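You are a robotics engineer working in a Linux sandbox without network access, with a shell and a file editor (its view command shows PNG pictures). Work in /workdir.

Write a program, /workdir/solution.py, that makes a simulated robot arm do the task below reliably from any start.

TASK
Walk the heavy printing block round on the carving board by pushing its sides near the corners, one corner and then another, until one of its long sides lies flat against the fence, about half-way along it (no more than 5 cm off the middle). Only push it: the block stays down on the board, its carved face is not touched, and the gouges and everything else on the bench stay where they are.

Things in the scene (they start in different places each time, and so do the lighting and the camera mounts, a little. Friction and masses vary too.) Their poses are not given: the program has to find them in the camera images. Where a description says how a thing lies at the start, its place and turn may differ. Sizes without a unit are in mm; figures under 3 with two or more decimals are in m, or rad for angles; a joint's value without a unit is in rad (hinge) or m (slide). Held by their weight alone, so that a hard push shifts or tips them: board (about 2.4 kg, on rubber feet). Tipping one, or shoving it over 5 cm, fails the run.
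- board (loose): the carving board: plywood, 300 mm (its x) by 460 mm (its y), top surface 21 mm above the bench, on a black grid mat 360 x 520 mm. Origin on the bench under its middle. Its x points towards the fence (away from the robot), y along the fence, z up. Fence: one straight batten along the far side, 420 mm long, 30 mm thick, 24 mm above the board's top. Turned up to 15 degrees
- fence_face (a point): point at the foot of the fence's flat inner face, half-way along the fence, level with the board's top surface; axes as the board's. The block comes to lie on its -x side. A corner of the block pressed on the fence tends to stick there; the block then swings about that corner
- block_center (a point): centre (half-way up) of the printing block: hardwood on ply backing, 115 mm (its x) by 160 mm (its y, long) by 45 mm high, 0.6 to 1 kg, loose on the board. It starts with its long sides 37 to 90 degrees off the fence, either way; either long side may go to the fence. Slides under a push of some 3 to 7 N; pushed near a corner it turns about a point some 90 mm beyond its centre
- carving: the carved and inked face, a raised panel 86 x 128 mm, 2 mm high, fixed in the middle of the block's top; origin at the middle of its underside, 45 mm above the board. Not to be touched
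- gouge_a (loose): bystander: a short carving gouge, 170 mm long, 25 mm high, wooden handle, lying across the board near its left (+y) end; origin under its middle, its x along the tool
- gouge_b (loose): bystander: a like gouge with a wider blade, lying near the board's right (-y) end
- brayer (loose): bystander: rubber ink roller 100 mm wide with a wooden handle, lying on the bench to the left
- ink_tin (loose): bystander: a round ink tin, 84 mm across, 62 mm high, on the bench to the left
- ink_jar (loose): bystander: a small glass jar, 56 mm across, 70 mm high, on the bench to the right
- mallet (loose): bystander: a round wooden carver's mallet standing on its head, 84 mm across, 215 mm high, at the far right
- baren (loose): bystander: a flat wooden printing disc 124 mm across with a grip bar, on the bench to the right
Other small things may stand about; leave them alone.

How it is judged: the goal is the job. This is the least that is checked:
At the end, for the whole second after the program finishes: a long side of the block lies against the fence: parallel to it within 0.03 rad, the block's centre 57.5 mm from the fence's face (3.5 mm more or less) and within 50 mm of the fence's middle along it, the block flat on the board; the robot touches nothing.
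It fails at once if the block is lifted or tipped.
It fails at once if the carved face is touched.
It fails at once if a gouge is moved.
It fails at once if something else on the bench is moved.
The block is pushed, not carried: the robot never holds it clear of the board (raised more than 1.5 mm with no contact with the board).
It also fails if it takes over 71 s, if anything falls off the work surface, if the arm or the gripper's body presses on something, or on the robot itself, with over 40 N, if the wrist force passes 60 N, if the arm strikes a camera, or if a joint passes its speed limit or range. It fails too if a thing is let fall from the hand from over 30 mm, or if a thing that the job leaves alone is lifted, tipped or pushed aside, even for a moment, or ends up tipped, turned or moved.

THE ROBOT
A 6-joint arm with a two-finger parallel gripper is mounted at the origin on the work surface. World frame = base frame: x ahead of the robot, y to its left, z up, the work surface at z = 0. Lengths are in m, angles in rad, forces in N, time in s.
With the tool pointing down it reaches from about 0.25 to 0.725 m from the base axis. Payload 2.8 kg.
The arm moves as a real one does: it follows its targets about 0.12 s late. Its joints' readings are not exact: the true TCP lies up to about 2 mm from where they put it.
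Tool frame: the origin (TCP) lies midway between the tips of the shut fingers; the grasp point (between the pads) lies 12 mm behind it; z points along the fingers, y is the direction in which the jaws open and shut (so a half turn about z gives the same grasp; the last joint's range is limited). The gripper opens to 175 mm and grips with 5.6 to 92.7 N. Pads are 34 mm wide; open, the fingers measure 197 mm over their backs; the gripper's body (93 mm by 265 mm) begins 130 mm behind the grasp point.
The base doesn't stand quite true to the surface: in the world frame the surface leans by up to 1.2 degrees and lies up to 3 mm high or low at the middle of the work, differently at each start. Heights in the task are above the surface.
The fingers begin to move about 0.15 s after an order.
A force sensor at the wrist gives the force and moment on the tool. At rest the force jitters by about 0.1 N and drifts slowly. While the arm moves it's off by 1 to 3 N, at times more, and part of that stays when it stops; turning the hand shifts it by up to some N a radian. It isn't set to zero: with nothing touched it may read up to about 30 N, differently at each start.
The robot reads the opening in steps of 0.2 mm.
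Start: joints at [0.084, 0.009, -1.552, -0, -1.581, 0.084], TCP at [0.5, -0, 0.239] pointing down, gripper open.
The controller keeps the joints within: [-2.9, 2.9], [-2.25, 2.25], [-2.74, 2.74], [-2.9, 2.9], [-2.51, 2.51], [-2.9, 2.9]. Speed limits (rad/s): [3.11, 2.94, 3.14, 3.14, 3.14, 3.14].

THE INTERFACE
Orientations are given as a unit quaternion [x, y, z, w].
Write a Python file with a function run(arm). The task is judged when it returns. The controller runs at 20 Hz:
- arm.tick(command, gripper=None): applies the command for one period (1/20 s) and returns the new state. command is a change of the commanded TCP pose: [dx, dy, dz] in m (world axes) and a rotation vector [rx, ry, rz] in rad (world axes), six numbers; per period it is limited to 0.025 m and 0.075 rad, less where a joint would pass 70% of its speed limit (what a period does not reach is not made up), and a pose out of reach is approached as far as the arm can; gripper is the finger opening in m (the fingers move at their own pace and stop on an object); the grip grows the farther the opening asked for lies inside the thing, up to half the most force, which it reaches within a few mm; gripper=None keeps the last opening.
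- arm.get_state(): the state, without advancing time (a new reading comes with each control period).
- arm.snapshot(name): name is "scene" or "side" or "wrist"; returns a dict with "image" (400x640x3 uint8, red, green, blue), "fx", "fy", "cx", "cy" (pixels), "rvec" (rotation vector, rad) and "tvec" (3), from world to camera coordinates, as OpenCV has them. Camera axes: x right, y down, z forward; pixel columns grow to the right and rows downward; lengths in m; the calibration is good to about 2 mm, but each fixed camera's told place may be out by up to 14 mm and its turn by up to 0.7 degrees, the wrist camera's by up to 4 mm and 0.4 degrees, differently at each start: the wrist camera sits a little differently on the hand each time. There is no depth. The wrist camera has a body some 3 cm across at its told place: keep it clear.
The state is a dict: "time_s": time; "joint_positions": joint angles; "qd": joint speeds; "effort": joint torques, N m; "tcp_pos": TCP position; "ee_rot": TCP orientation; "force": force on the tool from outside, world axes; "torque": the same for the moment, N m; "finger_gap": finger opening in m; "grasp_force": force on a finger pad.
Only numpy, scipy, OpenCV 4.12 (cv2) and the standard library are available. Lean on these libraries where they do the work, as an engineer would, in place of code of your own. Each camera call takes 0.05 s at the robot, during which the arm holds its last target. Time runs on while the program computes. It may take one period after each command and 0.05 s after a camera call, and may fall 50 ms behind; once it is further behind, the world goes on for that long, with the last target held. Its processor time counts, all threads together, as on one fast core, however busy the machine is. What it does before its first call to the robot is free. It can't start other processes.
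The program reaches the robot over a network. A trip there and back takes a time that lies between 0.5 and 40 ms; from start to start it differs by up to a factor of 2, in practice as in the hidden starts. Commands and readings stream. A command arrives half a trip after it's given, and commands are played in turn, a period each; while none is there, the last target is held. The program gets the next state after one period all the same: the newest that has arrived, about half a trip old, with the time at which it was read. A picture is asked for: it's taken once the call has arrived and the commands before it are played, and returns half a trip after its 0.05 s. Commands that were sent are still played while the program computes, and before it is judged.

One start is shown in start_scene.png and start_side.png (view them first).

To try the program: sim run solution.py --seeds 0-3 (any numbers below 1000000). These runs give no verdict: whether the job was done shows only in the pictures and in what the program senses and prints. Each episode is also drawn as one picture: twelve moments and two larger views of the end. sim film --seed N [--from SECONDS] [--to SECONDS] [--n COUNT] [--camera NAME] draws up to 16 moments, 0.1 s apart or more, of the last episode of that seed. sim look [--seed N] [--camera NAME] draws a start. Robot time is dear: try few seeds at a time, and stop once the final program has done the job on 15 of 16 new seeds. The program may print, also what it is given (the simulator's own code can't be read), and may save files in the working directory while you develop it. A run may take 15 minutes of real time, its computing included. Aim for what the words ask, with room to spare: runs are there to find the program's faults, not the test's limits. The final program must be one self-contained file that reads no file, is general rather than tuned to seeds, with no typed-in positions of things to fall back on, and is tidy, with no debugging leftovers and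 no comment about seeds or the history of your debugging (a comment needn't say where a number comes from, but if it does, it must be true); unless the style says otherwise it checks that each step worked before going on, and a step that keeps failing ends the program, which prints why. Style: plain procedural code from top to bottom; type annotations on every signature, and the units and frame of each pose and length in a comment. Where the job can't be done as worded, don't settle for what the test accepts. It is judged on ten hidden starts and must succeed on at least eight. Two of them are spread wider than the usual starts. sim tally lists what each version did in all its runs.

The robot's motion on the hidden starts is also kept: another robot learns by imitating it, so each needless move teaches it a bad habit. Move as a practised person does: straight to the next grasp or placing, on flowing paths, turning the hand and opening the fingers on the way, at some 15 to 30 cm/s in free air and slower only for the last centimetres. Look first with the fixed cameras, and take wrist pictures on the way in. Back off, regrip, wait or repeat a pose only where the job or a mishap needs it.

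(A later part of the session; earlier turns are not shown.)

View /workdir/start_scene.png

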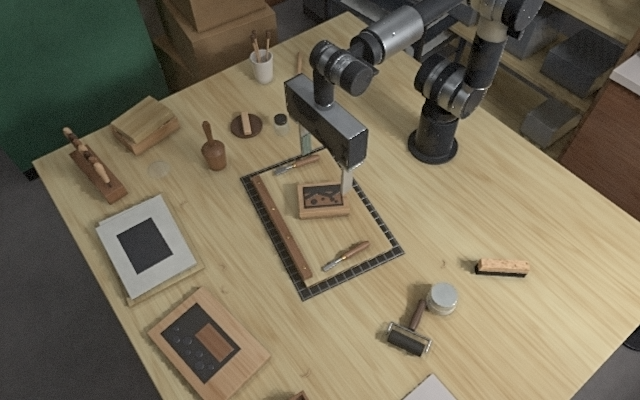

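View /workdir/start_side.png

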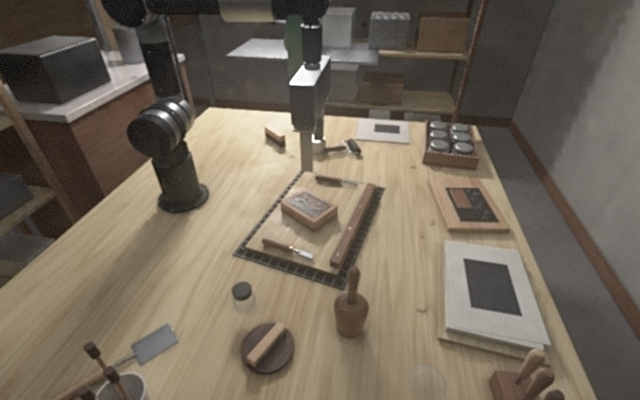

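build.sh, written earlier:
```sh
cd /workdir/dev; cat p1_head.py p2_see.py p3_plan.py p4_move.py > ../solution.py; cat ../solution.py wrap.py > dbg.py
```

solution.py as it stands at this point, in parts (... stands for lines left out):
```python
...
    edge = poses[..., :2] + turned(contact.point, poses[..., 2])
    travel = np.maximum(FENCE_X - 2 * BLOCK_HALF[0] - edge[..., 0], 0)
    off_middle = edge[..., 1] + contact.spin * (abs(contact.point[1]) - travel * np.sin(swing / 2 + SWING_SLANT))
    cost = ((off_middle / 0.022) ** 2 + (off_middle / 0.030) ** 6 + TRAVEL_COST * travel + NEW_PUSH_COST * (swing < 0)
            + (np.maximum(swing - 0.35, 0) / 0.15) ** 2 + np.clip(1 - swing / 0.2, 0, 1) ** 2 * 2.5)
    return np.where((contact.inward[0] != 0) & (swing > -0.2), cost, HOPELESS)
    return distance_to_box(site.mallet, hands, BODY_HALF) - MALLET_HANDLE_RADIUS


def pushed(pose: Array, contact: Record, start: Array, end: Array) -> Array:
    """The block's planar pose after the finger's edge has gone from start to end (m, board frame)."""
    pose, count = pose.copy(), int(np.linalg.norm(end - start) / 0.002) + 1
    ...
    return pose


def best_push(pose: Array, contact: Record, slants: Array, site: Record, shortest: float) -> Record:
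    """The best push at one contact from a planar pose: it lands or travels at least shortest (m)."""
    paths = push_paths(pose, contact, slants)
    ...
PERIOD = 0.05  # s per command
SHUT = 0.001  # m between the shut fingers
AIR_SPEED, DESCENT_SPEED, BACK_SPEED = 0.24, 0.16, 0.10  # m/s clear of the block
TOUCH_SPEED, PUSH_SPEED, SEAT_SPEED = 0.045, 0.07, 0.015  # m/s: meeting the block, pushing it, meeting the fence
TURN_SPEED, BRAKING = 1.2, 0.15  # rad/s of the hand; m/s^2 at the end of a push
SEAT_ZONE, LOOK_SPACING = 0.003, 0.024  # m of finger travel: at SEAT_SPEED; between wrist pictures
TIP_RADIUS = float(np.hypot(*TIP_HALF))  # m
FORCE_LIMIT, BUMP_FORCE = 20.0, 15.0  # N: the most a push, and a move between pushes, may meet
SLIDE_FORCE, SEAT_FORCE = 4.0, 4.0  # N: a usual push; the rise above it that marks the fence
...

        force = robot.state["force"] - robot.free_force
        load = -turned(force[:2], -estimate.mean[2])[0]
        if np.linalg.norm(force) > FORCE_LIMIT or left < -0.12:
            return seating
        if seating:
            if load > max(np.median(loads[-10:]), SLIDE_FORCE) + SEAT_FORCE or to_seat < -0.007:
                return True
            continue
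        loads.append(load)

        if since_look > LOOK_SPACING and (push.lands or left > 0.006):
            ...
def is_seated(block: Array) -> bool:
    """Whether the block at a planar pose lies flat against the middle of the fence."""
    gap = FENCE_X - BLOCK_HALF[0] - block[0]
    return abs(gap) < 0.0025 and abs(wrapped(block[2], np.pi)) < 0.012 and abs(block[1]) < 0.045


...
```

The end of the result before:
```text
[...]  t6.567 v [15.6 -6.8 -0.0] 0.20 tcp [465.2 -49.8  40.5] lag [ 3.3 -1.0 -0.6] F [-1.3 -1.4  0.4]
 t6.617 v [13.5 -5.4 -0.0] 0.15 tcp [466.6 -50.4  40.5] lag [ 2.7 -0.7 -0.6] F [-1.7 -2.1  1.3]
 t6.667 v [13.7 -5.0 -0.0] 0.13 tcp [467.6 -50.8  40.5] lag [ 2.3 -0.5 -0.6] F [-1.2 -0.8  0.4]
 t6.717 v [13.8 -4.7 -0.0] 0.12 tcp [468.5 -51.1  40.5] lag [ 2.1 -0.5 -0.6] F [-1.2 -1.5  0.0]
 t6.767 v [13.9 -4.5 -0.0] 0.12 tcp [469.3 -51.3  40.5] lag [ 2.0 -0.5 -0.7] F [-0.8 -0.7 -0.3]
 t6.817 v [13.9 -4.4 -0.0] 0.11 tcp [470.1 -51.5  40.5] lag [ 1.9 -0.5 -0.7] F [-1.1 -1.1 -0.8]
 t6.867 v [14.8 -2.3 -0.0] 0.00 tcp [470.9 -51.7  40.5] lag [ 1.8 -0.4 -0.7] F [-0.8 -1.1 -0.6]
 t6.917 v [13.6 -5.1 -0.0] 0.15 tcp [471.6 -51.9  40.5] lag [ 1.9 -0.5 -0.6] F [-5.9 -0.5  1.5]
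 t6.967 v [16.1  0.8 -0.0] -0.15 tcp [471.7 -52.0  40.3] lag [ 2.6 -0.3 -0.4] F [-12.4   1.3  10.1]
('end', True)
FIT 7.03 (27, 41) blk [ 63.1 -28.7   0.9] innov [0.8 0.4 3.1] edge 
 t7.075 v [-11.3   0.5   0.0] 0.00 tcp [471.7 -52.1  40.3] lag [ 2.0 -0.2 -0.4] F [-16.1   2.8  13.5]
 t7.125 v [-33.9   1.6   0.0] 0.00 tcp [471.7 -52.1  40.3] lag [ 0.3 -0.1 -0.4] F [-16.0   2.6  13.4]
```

```bash
cd /workdir/dev; python3 - <<'E'
s=open('p3_plan.py').read()
s=s.replace("(off_middle / 0.022) ** 2 + (off_middle / 0.030) ** 6","(off_middle / 0.020) ** 2 + (off_middle / 0.026) ** 6")
a=s.index("def pushed"); b=s.index("def best_push")
s=s[:a]+'''def corners_of(pose: Array) -> Array:
    """The corners (m, board frame) of the block at a planar pose, the one nearest the fence first."""
    corners = pose[:2] + turned(CORNER_SIGNS * BLOCK_HALF, pose[2])
    return corners[np.argsort(-corners[:, 0])]


def pushed(pose: Array, contact: Record, start: Array, end: Array) -> Array:
    """The block's planar pose after the finger's edge has gone from start to end (m, board frame)."""
    pose, count = pose.copy(), int(np.linalg.norm(end - start) / 0.001) + 1
    for edge in np.linspace(start, end, count + 1)[1:]:
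        point = turned(edge - pose[:2], -pose[2])
        seated = contact.inward[0] != 0 and corners_of(pose)[1, 0] >= FENCE_X
        if seated or (point - contact.point) @ contact.inward < 0:
            continue
        lever, step = turned(point, np.pi / 2), turned((end - start) / count, -pose[2])
        turn = lever @ step / (GYRATION ** 2 + lever @ lever)
        pose += [*turned(step - turn * lever, pose[2]), turn]
        # A corner that would enter the fence turns the block about the finger instead.
        corner = corners_of(pose)[0]
        aside = corner[1] - edge[1]
        turn = max(corner[0] - FENCE_X, 0.0) * aside / (aside ** 2 + 0.06 ** 2)
        pose = np.array([*(edge + turned(pose[:2] - edge, turn)), pose[2] + turn])
    return pose


'''+s[b:]
open('p3_plan.py','w').write(s)
s=open('p4_move.py').read()
s=s.replace("0.045, 0.07, 0.015","0.045, 0.07, 0.013")
s=s.replace('''        if np.linalg.norm(force) > FORCE_LIMIT or left < -0.12:
            return seating
        if seating:
            if load > max(np.median(loads[-10:]), SLIDE_FORCE) + SEAT_FORCE or to_seat < -0.007:
                return True
            continue
''','''        stopped = seating and (load > max(np.median(loads[-10:]), SLIDE_FORCE) + SEAT_FORCE or to_seat < -0.007)
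        if stopped or np.linalg.norm(force) > FORCE_LIMIT or left < -0.15:
            advance(robot, block, -EASE_OFF * contact.inward, height)
            return seating
        if seating:
            continue
''')
s=s.replace("TIP_RADIUS =","EASE_OFF = 0.0015  # m the tips give way when the block will go no further\nTIP_RADIUS =")
s=s.replace("abs(block[1]) < 0.045","abs(block[1]) < 0.048")
open('p4_move.py','w').write(s)
E
sh build.sh; awk 'length>120{print FILENAME": "FNR}' ../solution.py; cat ../solution.py | sed -n 1,330p
```

```bash
cd /workdir; sed -n '331,$p' solution.py
```

```text
../solution.py: 159
../solution.py: 741
"""Walk a printing block round on a carving board until a long side lies against the fence.

The scene camera finds the board, the block and the gouges; wrist pictures then track the block.
The shut fingers push the block's sides near its corners. Each push is chosen, and steered while it
runs, with a quasi-static pushing model and a table of the cost still to go. The last push swings
the block flat on to the fence and ends when the wrist feels the fence.

Lengths are in m, angles in rad, forces in N, times in s. Frames:
  world  the robot's base frame.
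  board  origin in the middle of the board's top surface, x towards the fence, z up.
  block  origin in the middle of the block's underside, y along its long sides, z up.
  tool   origin at the TCP, z along the fingers, x towards the wrist camera.
A planar pose is (x, y, turn) in the board frame. A world hand pose is the TCP's (x, y, z, heading),
with the fingers pointing straight down. A 4x4 matrix a_from_b takes points of frame b to frame a.
"""
from types import SimpleNamespace as Record
from typing import Any

import cv2
import numpy as np
from scipy.ndimage import gaussian_filter, gaussian_filter1d, map_coordinates
from scipy.spatial.transform import Rotation

Array = np.ndarray

# Sizes of the parts (m): half-extents along x and y, and heights above the board's top.
MAT_HALF, MAT_Z = np.array([0.180, 0.260]), -0.019
BOARD_HALF, BOARD_THICKNESS = np.array([0.150, 0.230]), 0.021
FENCE_HALF, FENCE_Z = np.array([0.015, 0.210]), 0.024
FENCE_X = BOARD_HALF[0] - 2 * FENCE_HALF[0]  # its inner face, board frame; its back is flush with the board
BLOCK_HALF, BLOCK_Z = np.array([0.0575, 0.080]), 0.045
CARVING_HALF, CARVING_Z = np.array([0.043, 0.064]), 0.047
GOUGE_HALF_LENGTH, GOUGE_RADIUS = 0.085, 0.0125
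TIP_HALF = np.array([0.017, 0.011])  # the shut fingertips, along tool x and y
BODY_HALF = np.array([0.0465, 0.1325])  # the gripper's body, likewise
MALLET_HEIGHT, MALLET_HANDLE_RADIUS = 0.215, 0.018  # it stands taller than the gripper's body hangs
CORNER_SIGNS = np.array([[1, 1], [-1, 1], [-1, -1], [1, -1]])


# ---------------------------------------------------------------- geometry

def turned(vectors: Array, angle: Array | float) -> Array:
    """Planar vectors (..., 2) turned anticlockwise by angle (rad)."""
    cos, sin = np.cos(angle), np.sin(angle)
    x, y = vectors[..., 0], vectors[..., 1]
    return np.stack([cos * x - sin * y, sin * x + cos * y], axis=-1)


def wrapped(angle: Array | float, period: float) -> Array | float:
    """The angle (rad) brought within half a period of zero."""
    return (angle + period / 2) % period - period / 2


def rigid(rotvec: Array, shift: Array) -> Array:
    """4x4 matrix of a rotation vector (rad) followed by a shift (m)."""
    matrix = np.eye(4)
    matrix[:3, :3] = cv2.Rodrigues(np.asarray(rotvec, float))[0]
    matrix[:3, 3] = shift
    return matrix


def moved(a_from_b: Array, points: Array) -> Array:
    """Points (..., 3) of frame b in frame a (m)."""
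    return points @ a_from_b[:3, :3].T + a_from_b[:3, 3]


def distance_to_box(points: Array, poses: Array, half: Array) -> Array:
    """Distance (m) from planar points to rectangles of these half-extents at planar poses."""
    local = turned(points - poses[..., :2], -poses[..., 2])
    return np.linalg.norm(np.maximum(abs(local) - half, 0), axis=-1)


def box_corners(half: Array, low: float, high: float) -> Array:
    """The eight corners (m) of an upright box about the z axis of its own frame."""
    return np.array([[*(signs * half), z] for signs in CORNER_SIGNS for z in (low, high)])


# ---------------------------------------------------------------- seeing
# An estimate holds a mean and a covariance of fifteen numbers:
#   BOARD  the board's rotation vector (rad) and origin (m) in the world,
#   MOUNT  the error of the camera's told turn (rad) and place (m), in the camera's frame,
#   BLOCK  the block's planar pose (m, m, rad) on the board.
BOARD, MOUNT, BLOCK = slice(0, 6), slice(6, 12), slice(12, 15)
FIXED_MOUNT, WRIST_MOUNT = [0.007, 0.008], [0.004, 0.0025]  # standard deviation of MOUNT: rad, m


def world_from_tool(state: dict) -> Array:
    return rigid(Rotation.from_quat(state["ee_rot"]).as_rotvec(), state["tcp_pos"])


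def world_from_board(mean: Array) -> Array:
    return rigid(mean[0:3], mean[3:6])


def board_from_block(mean: Array) -> Array:
    return rigid([0.0, 0.0, mean[14]], [mean[12], mean[13], 0.0])


def camera_from_board(picture: Record, mean: Array) -> Array:
    return rigid(mean[6:9], mean[9:12]) @ picture.camera_from_world @ world_from_board(mean)


def pixels_of(picture: Record, camera_from_frame: Array, points: Array) -> Array:
    """Pixel (column, row) of each point (m) of some frame."""
    rays = moved(camera_from_frame, points) @ picture.intrinsics.T
    return rays[..., :2] / rays[..., 2:]


def hide(mask: Array, pixels: Array) -> None:
    """Clear the mask over the convex hull of the pixels and a rim round it."""
    hull = cv2.convexHull(np.round(pixels).astype(np.int32))
    cv2.fillConvexPoly(mask, hull, 0)
    cv2.polylines(mask, [hull], True, 0, 9)


def take_picture(arm: Any, name: str) -> Record:
    """A picture's calibration, its colour channels, and a mask of what the hand does not hide."""
    shot, state = arm.snapshot(name), arm.get_state()
    red, green, blue = cv2.split(shot["image"].astype(np.float32))
    picture = Record(
        intrinsics=np.array([[shot["fx"], 0, shot["cx"]], [0, shot["fy"], shot["cy"]], [0, 0, 1]]),
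        camera_from_world=rigid(shot["rvec"], shot["tvec"]),
        woodiness=red - 0.75 * blue,  # high on wood; low on ink, mat and steel, also where they glare
        redness=(red - green) / (red + green + 20),
        clear=np.ones(red.shape, np.uint8))
    finger = box_corners(np.array([0.020, 0.009]), -0.140, 0.002)  # m, tool axes
    aside = np.array([0.0, state["finger_gap"] / 2 + 0.006, 0.0])
    body = box_corners(np.array([0.024, 0.135]), -0.220, -0.128)
    for part in (finger + aside, finger - aside, body):
        hide(picture.clear, pixels_of(picture, picture.camera_from_world @ world_from_tool(state), part))
    return picture


def plan_view(picture: Record, channel: Array, camera_from_frame: Array, height: float,
              centre: Array, half: Array, cell: float) -> Array:
    """A channel, less its median, mapped on to the plane z = height of a frame; zero where unseen.

    The map covers centre +- half (m) in cells of the given size (m), columns along x, rows along y.
    """
    origin = centre - half
    frame_from_map = np.array([[cell, 0, origin[0]], [0, cell, origin[1]], [0, 0, height], [0, 0, 1]])
    homography = picture.intrinsics @ camera_from_frame[:3] @ frame_from_map
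    size = tuple(np.round(2 * half / cell).astype(int) + 1)
    view = cv2.warpPerspective(channel, homography, size, flags=cv2.INTER_LINEAR | cv2.WARP_INVERSE_MAP)
    seen = cv2.warpPerspective(picture.clear, homography, size, flags=cv2.WARP_INVERSE_MAP) > 0
    return np.where(seen, view - np.median(view[seen]), 0).astype(np.float32) if seen.any() else 0 * view


def best_match(view: Array, centre: Array, cell: float, boxes: list[tuple], angles: Array) -> tuple[Array, float]:
    """Pose (m, m, rad, in the view's frame) at which a pattern best fits a plan view, and its score.

    The pattern is painted from boxes (x of the middle, half-extents, weight), later over earlier.
    """
    corners = np.vstack([CORNER_SIGNS * half + [x, 0] for x, half, _ in boxes])
    radius = (abs(turned(corners, angles[:, None])).max(axis=(0, 1)) / cell).astype(int) + 1
    x_map, y_map = np.meshgrid(*(np.arange(-r, r + 1) * cell for r in radius))
    upright = np.zeros(x_map.shape, np.float32)
    for x, half, weight in boxes:
        cover = np.clip((half[0] - abs(x_map - x)) / cell + 0.5, 0, 1) * np.clip((half[1] - abs(y_map)) / cell + 0.5, 0, 1)
        upright += cover * (weight - upright)
    upright /= abs(upright).sum()
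    middle = (np.array(view.shape[::-1]) - 1) / 2
    best_pose, best_score = np.zeros(3), -np.inf
    for angle in angles:
        spin = cv2.getRotationMatrix2D(radius.tolist(), -np.degrees(angle), 1.0)
        _, score, _, spot = cv2.minMaxLoc(cv2.matchTemplate(view, cv2.warpAffine(upright, spin, upright.shape[::-1]),
                                                            cv2.TM_CCORR))
        if score > best_score:
            best_pose, best_score = np.array([*(centre + (np.array(spot) + radius - middle) * cell), angle]), score
    return best_pose, best_score


def outline(half: Array, height: float, count: int) -> tuple[Array, Array]:
    """Points (m) spread over a level rectangle's four sides, and the outward normals there."""
    points, normals = [], []
    for normal in ([1, 0], [0, 1], [-1, 0], [0, -1]):
        along = np.linspace(-0.88, 0.88, count)[:, None] * [-normal[1], normal[0]]
        points.append(np.column_stack([(normal + along) * half, np.full(count, height)]))
        normals.append(np.tile([*normal, 0.0], (count, 1)))
    return np.vstack(points), np.vstack(normals)


MAT_EDGES = outline(MAT_HALF, MAT_Z, 14)
BOARD_EDGES = outline(BOARD_HALF, 0.0, 14)
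FENCE_EDGES = outline(FENCE_HALF, FENCE_Z, 20)
CARVING_EDGES = outline(CARVING_HALF, CARVING_Z, 12)


def find_edges(picture: Record, clear: Array, camera_from_frame: Array, points: Array, to_wood: Array,
               reach: float) -> tuple[Array, Array, Array]:
    """Look, up to reach (pixels) across each model edge point, for the step from grey to wood.

    Returns the points that have one, the pixels where it lies, and the image direction across it.
    """
    expected = pixels_of(picture, camera_from_frame, points)
    along = pixels_of(picture, camera_from_frame, points + 0.001 * np.cross([0, 0, 1], to_wood)) - expected
    across = turned(along, np.pi / 2) / np.linalg.norm(along, axis=1, keepdims=True)
    tangent = turned(across, np.pi / 2)
    offsets = np.arange(-reach - 1, reach + 1.25, 0.5)
    rows = expected[:, None] + offsets[:, None] * across[:, None]
    band = (rows[:, :, None] + np.arange(-2, 3)[:, None] * tangent[:, None, None])[..., ::-1]
    profile = map_coordinates(picture.woodiness, np.moveaxis(band, -1, 0), order=1).mean(axis=2)
    slope = gaussian_filter1d(profile, 1.5, axis=1, order=1, mode="nearest")
    peak = slope[:, 1:-1].argmax(axis=1) + 1
    before, top, after = (slope[np.arange(len(peak)), peak + step] for step in (-1, 0, 1))
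    offset = offsets[peak] + 0.25 * (before - after) / np.minimum(before + after - 2 * top, -1e-6)
    in_sight = map_coordinates(clear, np.moveaxis(rows[..., ::-1], -1, 0), order=0).all(axis=1)
    good = in_sight & (top > 2.0) & (top >= np.maximum(before, after))
    return points[good], (expected + offset[:, None] * across)[good], across[good]


def board_edges_in_sight(eye: Array) -> tuple[Array, Array]:
    """Edges of the mat and the board that part grey from wood as seen from eye (m, board frame)."""
    points, normals = MAT_EDGES
    behind = np.sum((points - eye) * normals, axis=1) / eye[2]
    mat = behind < np.where(normals[:, 0] > 0, 0.45, 0.9)  # else the fence or the board covers the mat
    rim_points, rim_normals = BOARD_EDGES
    behind = np.sum((rim_points - eye) * rim_normals, axis=1) / eye[2]
    rim = (behind > 0) & (behind < 0.9) & (rim_normals[:, 0] <= 0)
    back_points, back_normals = FENCE_EDGES[0] + [FENCE_X + FENCE_HALF[0], 0, 0], FENCE_EDGES[1]
    behind = np.sum((back_points - eye) * back_normals, axis=1) / eye[2]
    back = (behind > 0) & (behind < 0.45) & (back_normals[:, 0] > 0)
    return (np.vstack([points[mat], rim_points[rim], back_points[back]]),
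            np.vstack([normals[mat], -rim_normals[rim], -back_normals[back]]))


def edge_misfit(mean: Array, picture: Record, board_edges: tuple, block_edges: tuple) -> Array:
    """How far (pixels) each model edge point lies from the edge found for it."""
    camera = camera_from_board(picture, mean)
    points, found, across = (np.vstack(pair) for pair in zip(
        board_edges, (moved(board_from_block(mean), block_edges[0]), *block_edges[1:])))
    return np.sum((pixels_of(picture, camera, points) - found) * across, axis=1)


def fit_picture(estimate: Record, picture: Record, reaches: tuple, with_block: bool = True) -> tuple[int, int]:
    """Update the estimate from one picture's edges: a robust iterated Kalman step.

    The edges are sought anew for each reach (pixels). Returns how many of the board's and of the
    carving's edge points fit.
    """
    mean, prior = estimate.mean.copy(), np.linalg.inv(estimate.covariance)
    for reach in reaches:
        camera = camera_from_board(picture, mean)
        camera_from_block = camera @ board_from_block(mean)
        clear = picture.clear.copy()
        if with_block:
            hide(clear, pixels_of(picture, camera_from_block, box_corners(BLOCK_HALF, 0.0, BLOCK_Z)))
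        edges = (find_edges(picture, clear, camera, *board_edges_in_sight(np.linalg.inv(camera)[:3, 3]), reach),
                 find_edges(picture, picture.clear * with_block, camera_from_block, *CARVING_EDGES, reach))
        start, misfit = mean, edge_misfit(mean, picture, *edges)
        jacobian = np.column_stack([edge_misfit(mean + nudge, picture, *edges) - misfit
                                    for nudge in 1e-6 * np.eye(15)]) / 1e-6
        for tolerance in np.geomspace(reach, 0.8, 6):
            weighted = jacobian.T / (1 + ((misfit + jacobian @ (mean - start)) / tolerance) ** 2) ** 2
            information = prior + weighted @ jacobian
            mean = start + np.linalg.solve(information, prior @ (estimate.mean - start) - weighted @ misfit)
    estimate.mean, estimate.covariance = mean, np.linalg.inv(information)
    fits = abs(edge_misfit(mean, picture, *edges)) < 1.2
    return int(fits[:len(edges[0][0])].sum()), int(fits[len(edges[0][0]):].sum())


def find_board(picture: Record, centre: Array, spread: float, angles: Array, mount_error: list) -> Record:
    """A first estimate from the mat's black rim, sought within spread (m) of centre (m, world x, y).

    mount_error is the standard deviation of the camera's told turn (rad) and place (m).
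    """
    cell = 0.008
    view = plan_view(picture, picture.woodiness, picture.camera_from_world, BOARD_THICKNESS / 2,
                     centre, np.full(2, 0.35 + spread), cell)
    rim = [(0.0, MAT_HALF + 0.015, 1.0), (0.0, MAT_HALF, -1.0), (0.0, BOARD_HALF, 1.0), (0.0, BOARD_HALF - 0.015, 0.0)]
    (x, y, turn), _ = best_match(np.clip(view, -60, 10), centre, cell, rim, angles)
    deviation = [0.012, 0.012, 0.05, 0.02, 0.02, 0.003, *np.repeat(mount_error, 3), 0.01, 0.01, 0.1]
    estimate = Record(mean=np.array([0, 0, turn, x, y, BOARD_THICKNESS, *np.zeros(9)]),
                      covariance=np.diag(np.square(deviation)))
    estimate.edges_fitted, _ = fit_picture(estimate, picture, (9, 5, 3), with_block=False)
    return estimate


def find_block(views: list[tuple[Record, Record]]) -> Array:
    """The block's planar pose, from its inked panel in (picture, estimate) pairs."""
    cell, centre = 0.003, np.zeros(2)
    view = sum(np.clip(plan_view(picture, picture.woodiness, camera_from_board(picture, estimate.mean), CARVING_Z,
                                 centre, np.array([0.18, 0.22]), cell), -60, 10) for picture, estimate in views)
    panel = [(0.0, CARVING_HALF + 0.012, 1.0), (0.0, CARVING_HALF, -2.0), (0.0, CARVING_HALF - 0.006, -0.5)]
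    return best_match(view, centre, cell, panel, np.radians(np.arange(-90, 90, 5)))[0]


def find_gouge(views: list[tuple[Record, Record]], end: float) -> tuple[Array, float]:
    """Planar pose and score of the gouge at the board's +y (end = 1) or -y (end = -1) end.

    It shows as a red-brown handle in line with a grey blade.
    """
    cell, centre, half = 0.002, np.array([0.0, end * (BOARD_HALF[1] - 0.045)]), np.array([0.16, 0.08])
    view = sum(np.clip(plan_view(picture, picture.redness, camera_from_board(picture, estimate.mean), GOUGE_RADIUS,
                                 centre, half, cell), -0.06, 0.08) for picture, estimate in views)
    x_map, y_map = np.meshgrid(*(np.linspace(c - h, c + h, n) for c, h, n in zip(centre, half, view.shape[::-1])))
    view[(x_map > FENCE_X - 0.01) | (x_map < -BOARD_HALF[0]) | (abs(y_map) > BOARD_HALF[1] - 0.004)] = 0
    shape = [(-0.040, (0.055, 0.020), -0.5), (-0.040, (0.045, 0.011), 1.0), (0.055, (0.030, 0.006), -1.0)]
    return best_match(view, centre, cell, shape, np.radians(np.arange(-20, 21, 2.5)))


def find_mallet(views: list[tuple[Record, Record]]) -> Array:
    """Where the mallet stands (m, board frame): the spot right of the mat that is red-brown all the way up."""
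    cell, centre, half = 0.005, np.array([0.10, -MAT_HALF[1] - 0.22]), np.array([0.35, 0.24])
    view = sum(np.clip(plan_view(picture, picture.redness, camera_from_board(picture, estimate.mean), height,
                                 centre, half, cell), -0.02, 0.06)
               for picture, estimate in views for height in np.linspace(0.1, 0.85, 6) * MALLET_HEIGHT)
    return best_match(view, centre, cell, [(0.0, (0.010, 0.010), 1.0)], np.zeros(1))[0][:2]


# ---------------------------------------------------------------- planning the pushes
# A contact is a point on the block's side (m) and the side's inward normal, both in the block frame,
# and the way a push there spins the block (1 anticlockwise, -1 clockwise).
# A wall is a line the block must not cross: (outward normal x, y, distance in m), board frame.
# The site holds the walls, the mallet's place (m, board frame) and the cost table.
# Costs are in seconds, or what a risk is worth in seconds.
GYRATION = 0.062  # m: a push passing r from the centre turns the block about a point GYRATION^2 / r beyond it
CORNER_INSET = 0.022  # m from the corner to the point pushed
CONTACTS = [Record(point=(side * np.array([-y, x]) * (1 - CORNER_INSET / BLOCK_HALF) - [x, y]) * BLOCK_HALF,
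                   inward=np.array([x, y], float), spin=-side)
            for x, y in ([1, 0], [0, 1], [-1, 0], [0, -1]) for side in (1, -1)]
TRAVELS = np.arange(0.0, 0.241, 0.008)  # m of finger travel at which a push may end
PLANNED_SLANTS = np.radians([-18.0, 0.0, 18.0])  # of the force to the side's normal
STEERED_SLANTS = np.radians(np.arange(-30.0, 30.1, 2.0))
SWING_SLANT = 0.1  # rad of the finger's path to the side's normal once a corner is on the fence
# The cost table's grid of planar poses (m, m, rad).
TABLE_AXES = (np.arange(-0.10, 0.071, 0.01), np.arange(-0.12, 0.121, 0.01), np.radians(np.arange(-90, 91, 5)))
NEW_PUSH_COST, TRAVEL_COST, HOPELESS = 3.0, 12.0, 60.0  # per push; per m; the most the table holds
HAND_LEAD = 0.22  # rad the hand is turned in from the side's normal, so that one edge of the tips touches
STAND_OFF = 0.014  # m between the tips and the block while they pass it
```

```text
LOW_Z, OVER_GOUGE_Z, OVER_BLOCK_Z = 0.018, 0.034, 0.075  # m, the tips above the board's top


def walls_of(gouges: Array) -> Array:
    """Walls along the fence, the board's near edge and the two gouges (planar poses, +y one first)."""
    walls = [[1.0, 0.0, FENCE_X], [-1.0, 0.0, BOARD_HALF[0]]]
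    for pose, end in zip(gouges, (1, -1)):
        normal = turned(np.array([0.0, end]), pose[2])
        walls.append([*normal, normal @ pose[:2] - GOUGE_RADIUS])
    return np.array(walls)


def gaps(poses: Array, walls: Array) -> Array:
    """Distance (m) from the block at planar poses (..., 3) to each wall (..., 4)."""
    turn = (poses[..., 2:] - np.arctan2(walls[:, 1], walls[:, 0])).astype(np.float32)
    extent = BLOCK_HALF[0] * abs(np.cos(turn)) + BLOCK_HALF[1] * abs(np.sin(turn))
    return walls[:, 2] - poses[..., :2] @ walls[:, :2].T - extent


def push_motion(contact: Record, slants: Array) -> tuple[Array, Array, Array]:
    """Block velocity, its turn rate (rad/m) and the finger's direction, per m of finger travel (block frame)."""
    force, lever = turned(contact.inward, slants), turned(contact.point, np.pi / 2)
    rate = force @ lever / GYRATION ** 2
    finger = force + rate[..., None] * lever
    speed = np.linalg.norm(finger, axis=-1)
    return force / speed[..., None], rate / speed, finger / speed[..., None]


def push_paths(poses: Array, contact: Record, slants: Array) -> Array:
    """The block's planar poses (..., slant, travel, 3) along pushes from the planar poses (..., 3)."""
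    velocity, rate, _ = push_motion(contact, slants)
    turn = rate[:, None] * TRAVELS
    chord = turned(velocity[:, None], turn / 2) * (TRAVELS * np.sinc(turn / (2 * np.pi)))[..., None]
    start = poses[..., None, None, :]
    return np.concatenate([start[..., :2] + turned(chord, start[..., 2]), start[..., 2:] + turn[..., None]], axis=-1)


def swing_left(poses: Array, contact: Record) -> Array:
    """The turn (rad) this contact must still give the block for the pushed side to square up to the fence."""
    heading = poses[..., 2] + np.arctan2(contact.inward[1], contact.inward[0])
    return -contact.spin * wrapped(heading, 2 * np.pi)


def landing_cost(poses: Array, contact: Record) -> Array:
    """Cost of swinging the block flat from these poses, at which a corner has just met the fence.

    If it has turned past square, that takes one more push, at the side's other corner.
    """
    swing = swing_left(poses, contact)
    edge = poses[..., :2] + turned(contact.point, poses[..., 2])
    travel = np.maximum(FENCE_X - 2 * BLOCK_HALF[0] - edge[..., 0], 0)
    off_middle = edge[..., 1] + contact.spin * (abs(contact.point[1]) - travel * np.sin(swing / 2 + SWING_SLANT))
    cost = ((off_middle / 0.020) ** 2 + (off_middle / 0.026) ** 6 + TRAVEL_COST * travel + NEW_PUSH_COST * (swing < 0)
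            + (np.maximum(swing - 0.35, 0) / 0.15) ** 2 + np.clip(1 - swing / 0.2, 0, 1) ** 2 * 2.5)
    return np.where((contact.inward[0] != 0) & (swing > -0.2), cost, HOPELESS)


def push_costs(paths: Array, contact: Record, walls: Array, table: Array) -> tuple[Array, Array]:
    """Cost of finishing the job if a push ends at each pose of the paths, and whether it lands there."""
    gap = gaps(paths, walls)
    risk = [3.0, 3.0, 10.0, 10.0] * np.exp(np.minimum(([0.0, 0.0, 0.010, 0.010] - gap) / 0.006, 8))
    risk = np.maximum.accumulate(risk, axis=-2) - risk[..., :1, :]
    awkward = np.maximum(abs(swing_left(paths, contact)) - np.radians(105), 0) * 30  # the wrist's range
    so_far = TRAVEL_COST * TRAVELS + risk[..., 1:].sum(axis=-1) + np.maximum.accumulate(awkward, axis=-1)
    values = (paths[..., 0], paths[..., 1], wrapped(paths[..., 2], np.pi))
    index = [(value - axis[0]) / (axis[1] - axis[0]) for value, axis in zip(values, TABLE_AXES)]
    go_on = risk[..., 0] + map_coordinates(table, index, order=1, cval=HOPELESS)
    touching = gap[..., 0] < -0.001
    first_touch = touching & (touching.cumsum(axis=-1) == 1)
    land = np.full(go_on.shape, np.inf)
    land[first_touch] = landing_cost(paths[first_touch], contact)
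    return so_far + np.minimum(go_on, land), land < go_on


def cost_table() -> Array:
    """Cost still to go from each planar pose of a grid, with gouges taken to lie along the board's ends."""
    poses = np.stack(np.meshgrid(*TABLE_AXES, indexing="ij"), axis=-1)
    walls = walls_of(np.array([[0.0, end * (BOARD_HALF[1] - 0.035), 0.0] for end in (1, -1)]))
    table = np.full(poses.shape[:-1], HOPELESS)
    for _ in range(3):
        best = [push_costs(push_paths(poses, contact, PLANNED_SLANTS), contact, walls, table)[0].min(axis=(-2, -1))
                for contact in CONTACTS]
        table = gaussian_filter(np.minimum(NEW_PUSH_COST + np.min(best, axis=0), HOPELESS), 0.4, mode="nearest")
    return table


def hand_in_world(mean: Array, planar: Array, height: float) -> Array:
    """World hand pose from a planar pose and a height (m) above the board."""
    return np.array([*moved(world_from_board(mean), np.array([*planar[:2], height])), planar[2] + mean[2]])


def tip_edge(contact: Record) -> Array:
    """From the TCP to the edge of the tips that touches (m, along and to the left of the hand's heading)."""
    return TIP_HALF * [1, -contact.spin]


def hand_at(pose: Array, contact: Record, stand_off: float) -> Array:
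    """Planar pose of the hand stand_off (m) short of a contact on the block at a planar pose."""
    turn = contact.spin * (HAND_LEAD - swing_left(pose, contact))
    edge = pose[..., :2] + turned(contact.point - stand_off * contact.inward, pose[..., 2])
    return np.concatenate([edge - turned(tip_edge(contact), turn), turn[..., None]], axis=-1)


def mallet_room(hands: Array, site: Record) -> Array:
    """Distance (m) from the gripper's body to the mallet's handle, with the hand at planar poses."""
    return distance_to_box(site.mallet, hands, BODY_HALF) - MALLET_HANDLE_RADIUS


def corners_of(pose: Array) -> Array:
    """The corners (m, board frame) of the block at a planar pose, the one nearest the fence first."""
    corners = pose[:2] + turned(CORNER_SIGNS * BLOCK_HALF, pose[2])
    return corners[np.argsort(-corners[:, 0])]


def pushed(pose: Array, contact: Record, start: Array, end: Array) -> Array:
    """The block's planar pose after the finger's edge has gone from start to end (m, board frame)."""
    pose, count = pose.copy(), int(np.linalg.norm(end - start) / 0.001) + 1
    for edge in np.linspace(start, end, count + 1)[1:]:
        point = turned(edge - pose[:2], -pose[2])
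        seated = contact.inward[0] != 0 and corners_of(pose)[1, 0] >= FENCE_X
        if seated or (point - contact.point) @ contact.inward < 0:
            continue
        lever, step = turned(point, np.pi / 2), turned((end - start) / count, -pose[2])
        turn = lever @ step / (GYRATION ** 2 + lever @ lever)
        pose += [*turned(step - turn * lever, pose[2]), turn]
        # A corner that would enter the fence turns the block about the finger instead.
        corner = corners_of(pose)[0]
        aside = corner[1] - edge[1]
        turn = max(corner[0] - FENCE_X, 0.0) * aside / (aside ** 2 + 0.06 ** 2)
        pose = np.array([*(edge + turned(pose[:2] - edge, turn)), pose[2] + turn])
    return pose


def best_push(pose: Array, contact: Record, slants: Array, site: Record, shortest: float) -> Record:
    """The best push at one contact from a planar pose: it lands or travels at least shortest (m)."""
    paths = push_paths(pose, contact, slants)
    cost, lands = push_costs(paths, contact, site.walls, site.table)
    room = np.minimum.accumulate(mallet_room(hand_at(paths, contact, STAND_OFF), site), axis=-1)
    cost += 10.0 * np.exp((0.015 - room) / 0.006)
    cost += 4.0 * slants[:, None] ** 2 + np.where(lands | (TRAVELS >= shortest), 0, np.inf)
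    slant, end = np.unravel_index(cost.argmin(), cost.shape)
    return Record(contact=contact, cost=cost[slant, end], lands=lands[slant, end], travel=TRAVELS[end],
                  direction=push_motion(contact, slants)[2][slant], path=paths[slant, :end + 1])


def choose_push(mean: Array, heading: float, site: Record) -> Record:
    """The best next push for the estimate's mean, with the hand now at heading (rad, world)."""
    slants = np.linspace(PLANNED_SLANTS[0], PLANNED_SLANTS[-1], 9)
    pushes = [best_push(mean[BLOCK], contact, slants, site, 0.015) for contact in CONTACTS]
    for push in pushes:
        x, y, _, turn = hand_in_world(mean, hand_at(mean[BLOCK], push.contact, STAND_OFF), LOW_Z)
        in_reach = 0.255 < np.hypot(x, y) < 0.72 and abs(turn - np.arctan2(y, x)) < 2.7
        push.cost += 0.5 * abs(turn - heading) + (0.0 if in_reach else HOPELESS)
    return min(pushes, key=lambda push: push.cost)


# ---------------------------------------------------------------- moving
# The robot record holds the arm, its latest state and the estimate, and
#   hand, hand_at_estimate  the world hand pose commanded now, and the one the block's estimate goes with,
#   touching                the contact the tips are at, or None,
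#   free_force              the force read with nothing touched (N, world),
#   misses                  how many wrist pictures in a row have not shown the block.
PERIOD = 0.05  # s per command
SHUT = 0.001  # m between the shut fingers
AIR_SPEED, DESCENT_SPEED, BACK_SPEED = 0.24, 0.16, 0.10  # m/s clear of the block
TOUCH_SPEED, PUSH_SPEED, SEAT_SPEED = 0.045, 0.07, 0.013  # m/s: meeting the block, pushing it, meeting the fence
TURN_SPEED, BRAKING = 1.2, 0.15  # rad/s of the hand; m/s^2 at the end of a push
SEAT_ZONE, LOOK_SPACING = 0.003, 0.024  # m of finger travel: at SEAT_SPEED; between wrist pictures
EASE_OFF = 0.0015  # m the tips give way when the block will go no further
TIP_RADIUS = float(np.hypot(*TIP_HALF))  # m
FORCE_LIMIT, BUMP_FORCE = 20.0, 15.0  # N: the most a push, and a move between pushes, may meet
SLIDE_FORCE, SEAT_FORCE = 4.0, 4.0  # N: a usual push; the rise above it that marks the fence
DRIFT = np.array([0.0003] * 3 + [0.0004] * 3 + [0.0] * 6 + [0.004, 0.004, 0.05])  # of the estimate, per picture


class Failure(Exception):
    """A step failed and the job cannot go on."""


def hand_on_board(mean: Array, hand: Array) -> tuple[Array, float]:
    """Planar pose and height (m) above the board of a world hand pose."""
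    x, y, z = moved(np.linalg.inv(world_from_board(mean)), hand[:3])
    return np.array([x, y, hand[3] - mean[2]]), z


def edge_on_board(mean: Array, hand: Array, contact: Record) -> Array:
    """Where the touching edge of the tips lies (m, board frame) at a world hand pose."""
    planar, _ = hand_on_board(mean, hand)
    return planar[:2] + turned(tip_edge(contact), planar[2])


def hand_of(tool: Array) -> Array:
    """World hand pose of a world_from_tool matrix."""
    return np.array([*tool[:3, 3], np.arctan2(tool[1, 0], tool[0, 0])])


def step_to(robot: Record, hand: Array) -> None:
    """Command a world hand pose for one period."""
    change = hand - robot.hand
    robot.state = robot.arm.tick([*change[:3], 0.0, 0.0, change[3]], SHUT)
    robot.hand = hand


def look(robot: Record, contact: Record | None = None) -> bool:
    """Update the estimate from a wrist picture; True if the block was seen. Give the contact while pushing."""
    picture, estimate = take_picture(robot.arm, "wrist"), robot.estimate
    hand = hand_of(np.linalg.inv(picture.camera_from_world) @ robot.camera_from_tool)
    if contact is not None:
        start, end = (edge_on_board(estimate.mean, pose, contact) for pose in (robot.hand_at_estimate, hand))
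        estimate.mean[BLOCK] = pushed(estimate.mean[BLOCK], contact, start, end)
    robot.hand_at_estimate = hand
    estimate.covariance = estimate.covariance + np.diag(DRIFT ** 2)
    for search in (False, True):
        trial = Record(mean=estimate.mean.copy(), covariance=estimate.covariance)
        if search:  # the block is not where it was expected
            jump = find_block([(picture, estimate)]) - estimate.mean[BLOCK]
            trial.mean[BLOCK] += [*jump[:2], wrapped(jump[2], np.pi)]
        if fit_picture(trial, picture, (9, 4))[1] >= (24 if search else 18):
            estimate.mean, estimate.covariance, robot.misses = trial.mean, trial.covariance, 0
            return True
    robot.misses += 1
    if robot.misses > 2:
        raise Failure("the wrist camera has lost the block")
    return False


def block_ahead(robot: Record, contact: Record) -> Array:
    """The block's planar pose once the pushing hand has reached its commanded pose."""
    mean = robot.estimate.mean
    return pushed(mean[BLOCK], contact, *(edge_on_board(mean, pose, contact)
                                          for pose in (robot.hand_at_estimate, robot.hand)))


def safe_height(points: Array, walls: Array, margin: float) -> float:
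    """Lowest height (m) for the tips at TCP places (m, board frame), margin (m) clear of fence and gouges."""
    room = walls[:, 2] - points @ walls[:, :2].T - TIP_RADIUS
    return LOW_Z if room[:, [0, 2, 3]].min() > margin else OVER_GOUGE_Z


def route_past(block: Array, start: Array, end: Array, height: float, site: Record) -> tuple[list, float]:
    """Shortest way between two planar hand poses: straight, round a corner of the block, or over it.

    Returns the points on the way (m, board frame) and the height (m, at least the one given) to pass them at.
    """
    corners = block[:2] + turned(CORNER_SIGNS * (BLOCK_HALF + TIP_RADIUS + STAND_OFF), block[2])
    routes = []
    for points in ([start[:2], end[:2]], *([start[:2], corner, end[:2]] for corner in corners)):
        line = np.vstack([np.linspace(a, b, 20) for a, b in zip(points, points[1:])])
        gone = np.cumsum([0, *np.linalg.norm(np.diff(line, axis=0), axis=1)])
        hands = np.column_stack([line, np.interp(gone, [0, gone[-1]], [start[2], end[2]])])
        beside = (distance_to_box(line, block, BLOCK_HALF).min() > TIP_RADIUS + STAND_OFF / 2
                  and mallet_room(hands, site).min() > 0.025)
        level = max(height, safe_height(line, site.walls, 0.015) if beside else OVER_BLOCK_Z)
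        routes.append((gone[-1] + 2 * level, points, level))
    return min(routes, key=lambda route: route[0])[1:]


def smooth_path(points: list, speeds: list, heading: float, stop: bool) -> Array:
    """Hand poses, one per period, from rest through world points (m) at a speed (m/s) per leg.

    The first point is a hand pose. The hand turns to heading (rad) on the legs at AIR_SPEED.
    """
    places, speeds = np.array([point[:3] for point in points]), np.array(speeds)
    times = np.linalg.norm(np.diff(places, axis=0), axis=1) / speeds + 1e-6
    turning = times * (speeds == AIR_SPEED) / times[speeds == AIR_SPEED].sum()
    headings = points[0][3] + (heading - points[0][3]) * np.cumsum([0, *turning])
    clock = np.cumsum([0, *np.maximum(times, abs(np.diff(headings)) / TURN_SPEED)])
    ticks = np.linspace(0, clock[-1], int(np.ceil(clock[-1] / PERIOD)) + 1)
    path = np.column_stack([np.interp(ticks, clock, column) for column in (*places.T, headings)])
    path = np.pad(path, ((4, 0), (0, 0)), mode="edge")
    path = np.pad(path, ((0, 4), (0, 0)), mode="edge") if stop else np.vstack([path, 2 * path[-1] - path[-2:-4:-1]])
    window = np.array([1, 2, 2, 2, 1]) / 8
    return np.column_stack([np.convolve(column, window, "valid") for column in path.T])[1:]


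def back_off(robot: Record, block: Array, contact: Record) -> Array:
    """World hand pose STAND_OFF back from the side it is touching on the block at a planar pose."""
    planar, height = hand_on_board(robot.estimate.mean, robot.hand)
    planar[:2] -= STAND_OFF * turned(contact.inward, block[2])
    return hand_in_world(robot.estimate.mean, planar, height)


def go_to_push(robot: Record, push: Record, site: Record) -> float:
    """Bring the tips up to the push's contact, looking on the way. Returns their height (m) above the board."""
    mean, block, contact = robot.estimate.mean, robot.estimate.mean[BLOCK], push.contact
    track = np.vstack([hand_at(push.path, contact, stand_off)[:, :2] for stand_off in (0.0, STAND_OFF)])
    height = safe_height(track, site.walls, 0.012)
    ready = hand_at(block, contact, STAND_OFF)
    goal = hand_in_world(mean, hand_at(block, contact, 0.004), height)
    if robot.touching is None:
        points, speeds = [robot.hand, hand_in_world(mean, ready, OVER_BLOCK_Z + 0.01)], [AIR_SPEED]
    else:
        back = back_off(robot, block, robot.touching)
        planar, level = hand_on_board(mean, back)
        way, level = route_past(block, planar, ready, max(level, height), site)
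        points = [robot.hand, back, *(hand_in_world(mean, np.array([*point, 0.0]), level) for point in way)]
        speeds = [BACK_SPEED] + [AIR_SPEED] * len(way)
    path = smooth_path([*points, hand_in_world(mean, ready, height), goal], [*speeds, DESCENT_SPEED, TOUCH_SPEED],
                       goal[3], stop=False)

    looks = {len(path) // 3, len(path) - 12} if robot.touching is None else {4}
    shift, wanted_shift, forces = np.zeros(4), np.zeros(4), []
    for index, hand in enumerate(path):
        shift += 0.4 * (wanted_shift - shift)
        step_to(robot, hand + shift)
        if index in looks and look(robot):
            mean = robot.estimate.mean
            wanted_shift = hand_in_world(mean, hand_at(mean[BLOCK], contact, 0.004), height) - goal
        if index > 4:  # clear of the last contact
            forces.append(robot.state["force"])
            if np.linalg.norm(forces[-1] - np.median(forces[-10:], axis=0)) > BUMP_FORCE:
                raise Failure("the hand met something on its way to the block")
        if hand[2] < goal[2] + 0.04 and robot.state["finger_gap"] > SHUT + 0.005:
            raise Failure("the fingers did not shut")
    robot.hand_at_estimate, robot.touching, robot.free_force = robot.hand, contact, np.mean(forces[-4:], axis=0)
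    return height


def advance(robot: Record, block: Array, step: Array, height: float) -> Array:
    """Push for one period by step (m, block frame), turning the hand with the block at a planar pose.

    The tips keep to height (m) above the board. Returns the planar pose the block is expected to reach.
    """
    mean, contact = robot.estimate.mean, robot.touching
    edge = edge_on_board(mean, robot.hand, contact)
    target = edge + turned(step, block[2])
    block = pushed(block, contact, edge, target)
    planar, level = hand_on_board(mean, robot.hand)
    turn = planar[2] + np.clip(0.5 * (hand_at(block, contact, 0.0)[2] - planar[2]), -0.04, 0.04)
    planar = np.array([*(target - turned(tip_edge(contact), turn)), turn])
    step_to(robot, hand_in_world(mean, planar, level + np.clip(height - level, -0.0002, 0.0002)))
    return block


def run_push(robot: Record, push: Record, height: float, site: Record) -> bool:
    """Push at height (m), steering after each wrist picture, until the fence is felt or another corner serves better.

    Returns whether the push ended at the fence.
    """
    contact, estimate = push.contact, robot.estimate
    block, direction, speed = estimate.mean[BLOCK], contact.inward, TOUCH_SPEED
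    left, since_look, loads = push.travel + 0.004, 0.0, [0.0]  # m, m, N towards the fence
    while push.lands or left > 0.001:
        edge = edge_on_board(estimate.mean, robot.hand, contact)
        to_seat = FENCE_X - 2 * BLOCK_HALF[0] - edge[0]
        seating = push.lands and to_seat < SEAT_ZONE
        swinging = push.lands and gaps(block, site.walls)[0] < 0.0005
        wanted = turned(contact.inward, -contact.spin * SWING_SLANT) if swinging else push.direction
        direction = direction + 0.4 * (wanted - direction)
        braking = np.sqrt(2 * BRAKING * max(to_seat - SEAT_ZONE if push.lands else left, 0.0))
        speed = min(PUSH_SPEED, speed + 0.01, max(braking, SEAT_SPEED))
        block = advance(robot, block, direction * speed * PERIOD, height)
        left, since_look = left - speed * PERIOD, since_look + speed * PERIOD

        force = robot.state["force"] - robot.free_force
        load = -turned(force[:2], -estimate.mean[2])[0]
        stopped = seating and (load > max(np.median(loads[-10:]), SLIDE_FORCE) + SEAT_FORCE or to_seat < -0.007)
        if stopped or np.linalg.norm(force) > FORCE_LIMIT or left < -0.15:
            advance(robot, block, -EASE_OFF * contact.inward, height)
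            return seating
        if seating:
            continue
        loads.append(load)

        if since_look > LOOK_SPACING and (push.lands or left > 0.006):
            look(robot, contact)
            block, since_look = block_ahead(robot, contact), 0.0
            point = turned(edge_on_board(estimate.mean, robot.hand, contact) - block[:2], -block[2])
            if np.linalg.norm(point - contact.point) > 0.75 * CORNER_INSET:  # the tips have slipped
                return False
            if not push.lands or gaps(block, site.walls)[0] > 0.0005:
                push = best_push(block, contact, STEERED_SLANTS, site, 0.0)
                left = push.travel
    return False


def withdraw(robot: Record, block: Array) -> None:
    """Take the hand back from the block at a planar pose and up, to rest."""
    back = back_off(robot, block, robot.touching)
    above = back + [0.0, 0.0, OVER_BLOCK_Z, 0.0]
    for hand in smooth_path([robot.hand, back, above], [BACK_SPEED, AIR_SPEED], robot.hand[3], stop=True):
        step_to(robot, hand)
    robot.touching = None


# ---------------------------------------------------------------- the job

def survey(arm: Any, table: Array) -> tuple[Record, Record]:
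    """Find the board, the block, the gouges and the mallet. Returns the robot and the site."""
    scene, side, wrist = (take_picture(arm, name) for name in ("scene", "side", "wrist"))
    state = arm.tick(np.zeros(6), SHUT)
    coarse = find_board(scene, state["tcp_pos"][:2], 0.28, np.radians(np.arange(-28, 29, 4)), FIXED_MOUNT)
    angles = coarse.mean[2] + np.radians([-3, 0, 3])
    estimate = find_board(wrist, coarse.mean[3:5], 0.06, angles, WRIST_MOUNT)
    if min(coarse.edges_fitted, estimate.edges_fitted) < 30:
        raise Failure("the board was not found")

    views = [(scene, coarse), (wrist, estimate)]
    coarse.mean[BLOCK] = estimate.mean[BLOCK] = find_block(views)
    if fit_picture(coarse, scene, (4, 3))[1] + fit_picture(estimate, wrist, (6, 3))[1] < 30:
        raise Failure("the block was not found")

    from_side = find_board(side, estimate.mean[3:5], 0.06, angles, FIXED_MOUNT)
    side_view = [(side, from_side)] if from_side.edges_fitted >= 30 else []
    gouges, scores = zip(find_gouge(views, 1), find_gouge(views + side_view, -1))
    if min(scores) < 0.010:
        raise Failure("a gouge was not found")

    hand = hand_of(world_from_tool(state))
    robot = Record(arm=arm, state=state, estimate=estimate, hand=hand, hand_at_estimate=hand, touching=None,
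                   misses=0, free_force=state["force"], camera_from_tool=wrist.camera_from_world @ world_from_tool(state))
    return robot, Record(walls=walls_of(np.array(gouges)), mallet=find_mallet(views[:1] + side_view), table=table)


def is_seated(block: Array) -> bool:
    """Whether the block at a planar pose lies flat against the middle of the fence."""
    gap = FENCE_X - BLOCK_HALF[0] - block[0]
    return abs(gap) < 0.0025 and abs(wrapped(block[2], np.pi)) < 0.012 and abs(block[1]) < 0.048


def walk_block(arm: Any, table: Array) -> None:
    """Push the block from corner to corner until it is seen to lie against the fence."""
    robot, site = survey(arm, table)
    estimate = robot.estimate
    for count in range(1, 9):
        push = choose_push(estimate.mean, robot.hand[3], site)
        if push.cost >= HOPELESS:
            raise Failure("no safe push leads to the fence")
        height = go_to_push(robot, push, site)
        if not run_push(robot, push, height, site):
            estimate.mean[BLOCK] = block_ahead(robot, push.contact)
        elif look(robot, push.contact) and is_seated(estimate.mean[BLOCK]):
            withdraw(robot, estimate.mean[BLOCK])
            if look(robot) and is_seated(estimate.mean[BLOCK]):
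                x, y, turn = estimate.mean[BLOCK]
                print(f"Done in {count} pushes: gap {1000 * (FENCE_X - BLOCK_HALF[0] - x):.1f} mm, "
                      f"skew {wrapped(turn, np.pi):.3f} rad, {1000 * y:.0f} mm off the fence's middle.")
                return
        if robot.state["time_s"] > 58:
            break
    raise Failure("the block does not come to lie against the fence")


def run(arm: Any) -> None:
    """Do the job, or print why it could not be done."""
    table = cost_table()
    try:
        walk_block(arm, table)
    except Failure as failure:
        print(f"Stopped: {failure}.")
```

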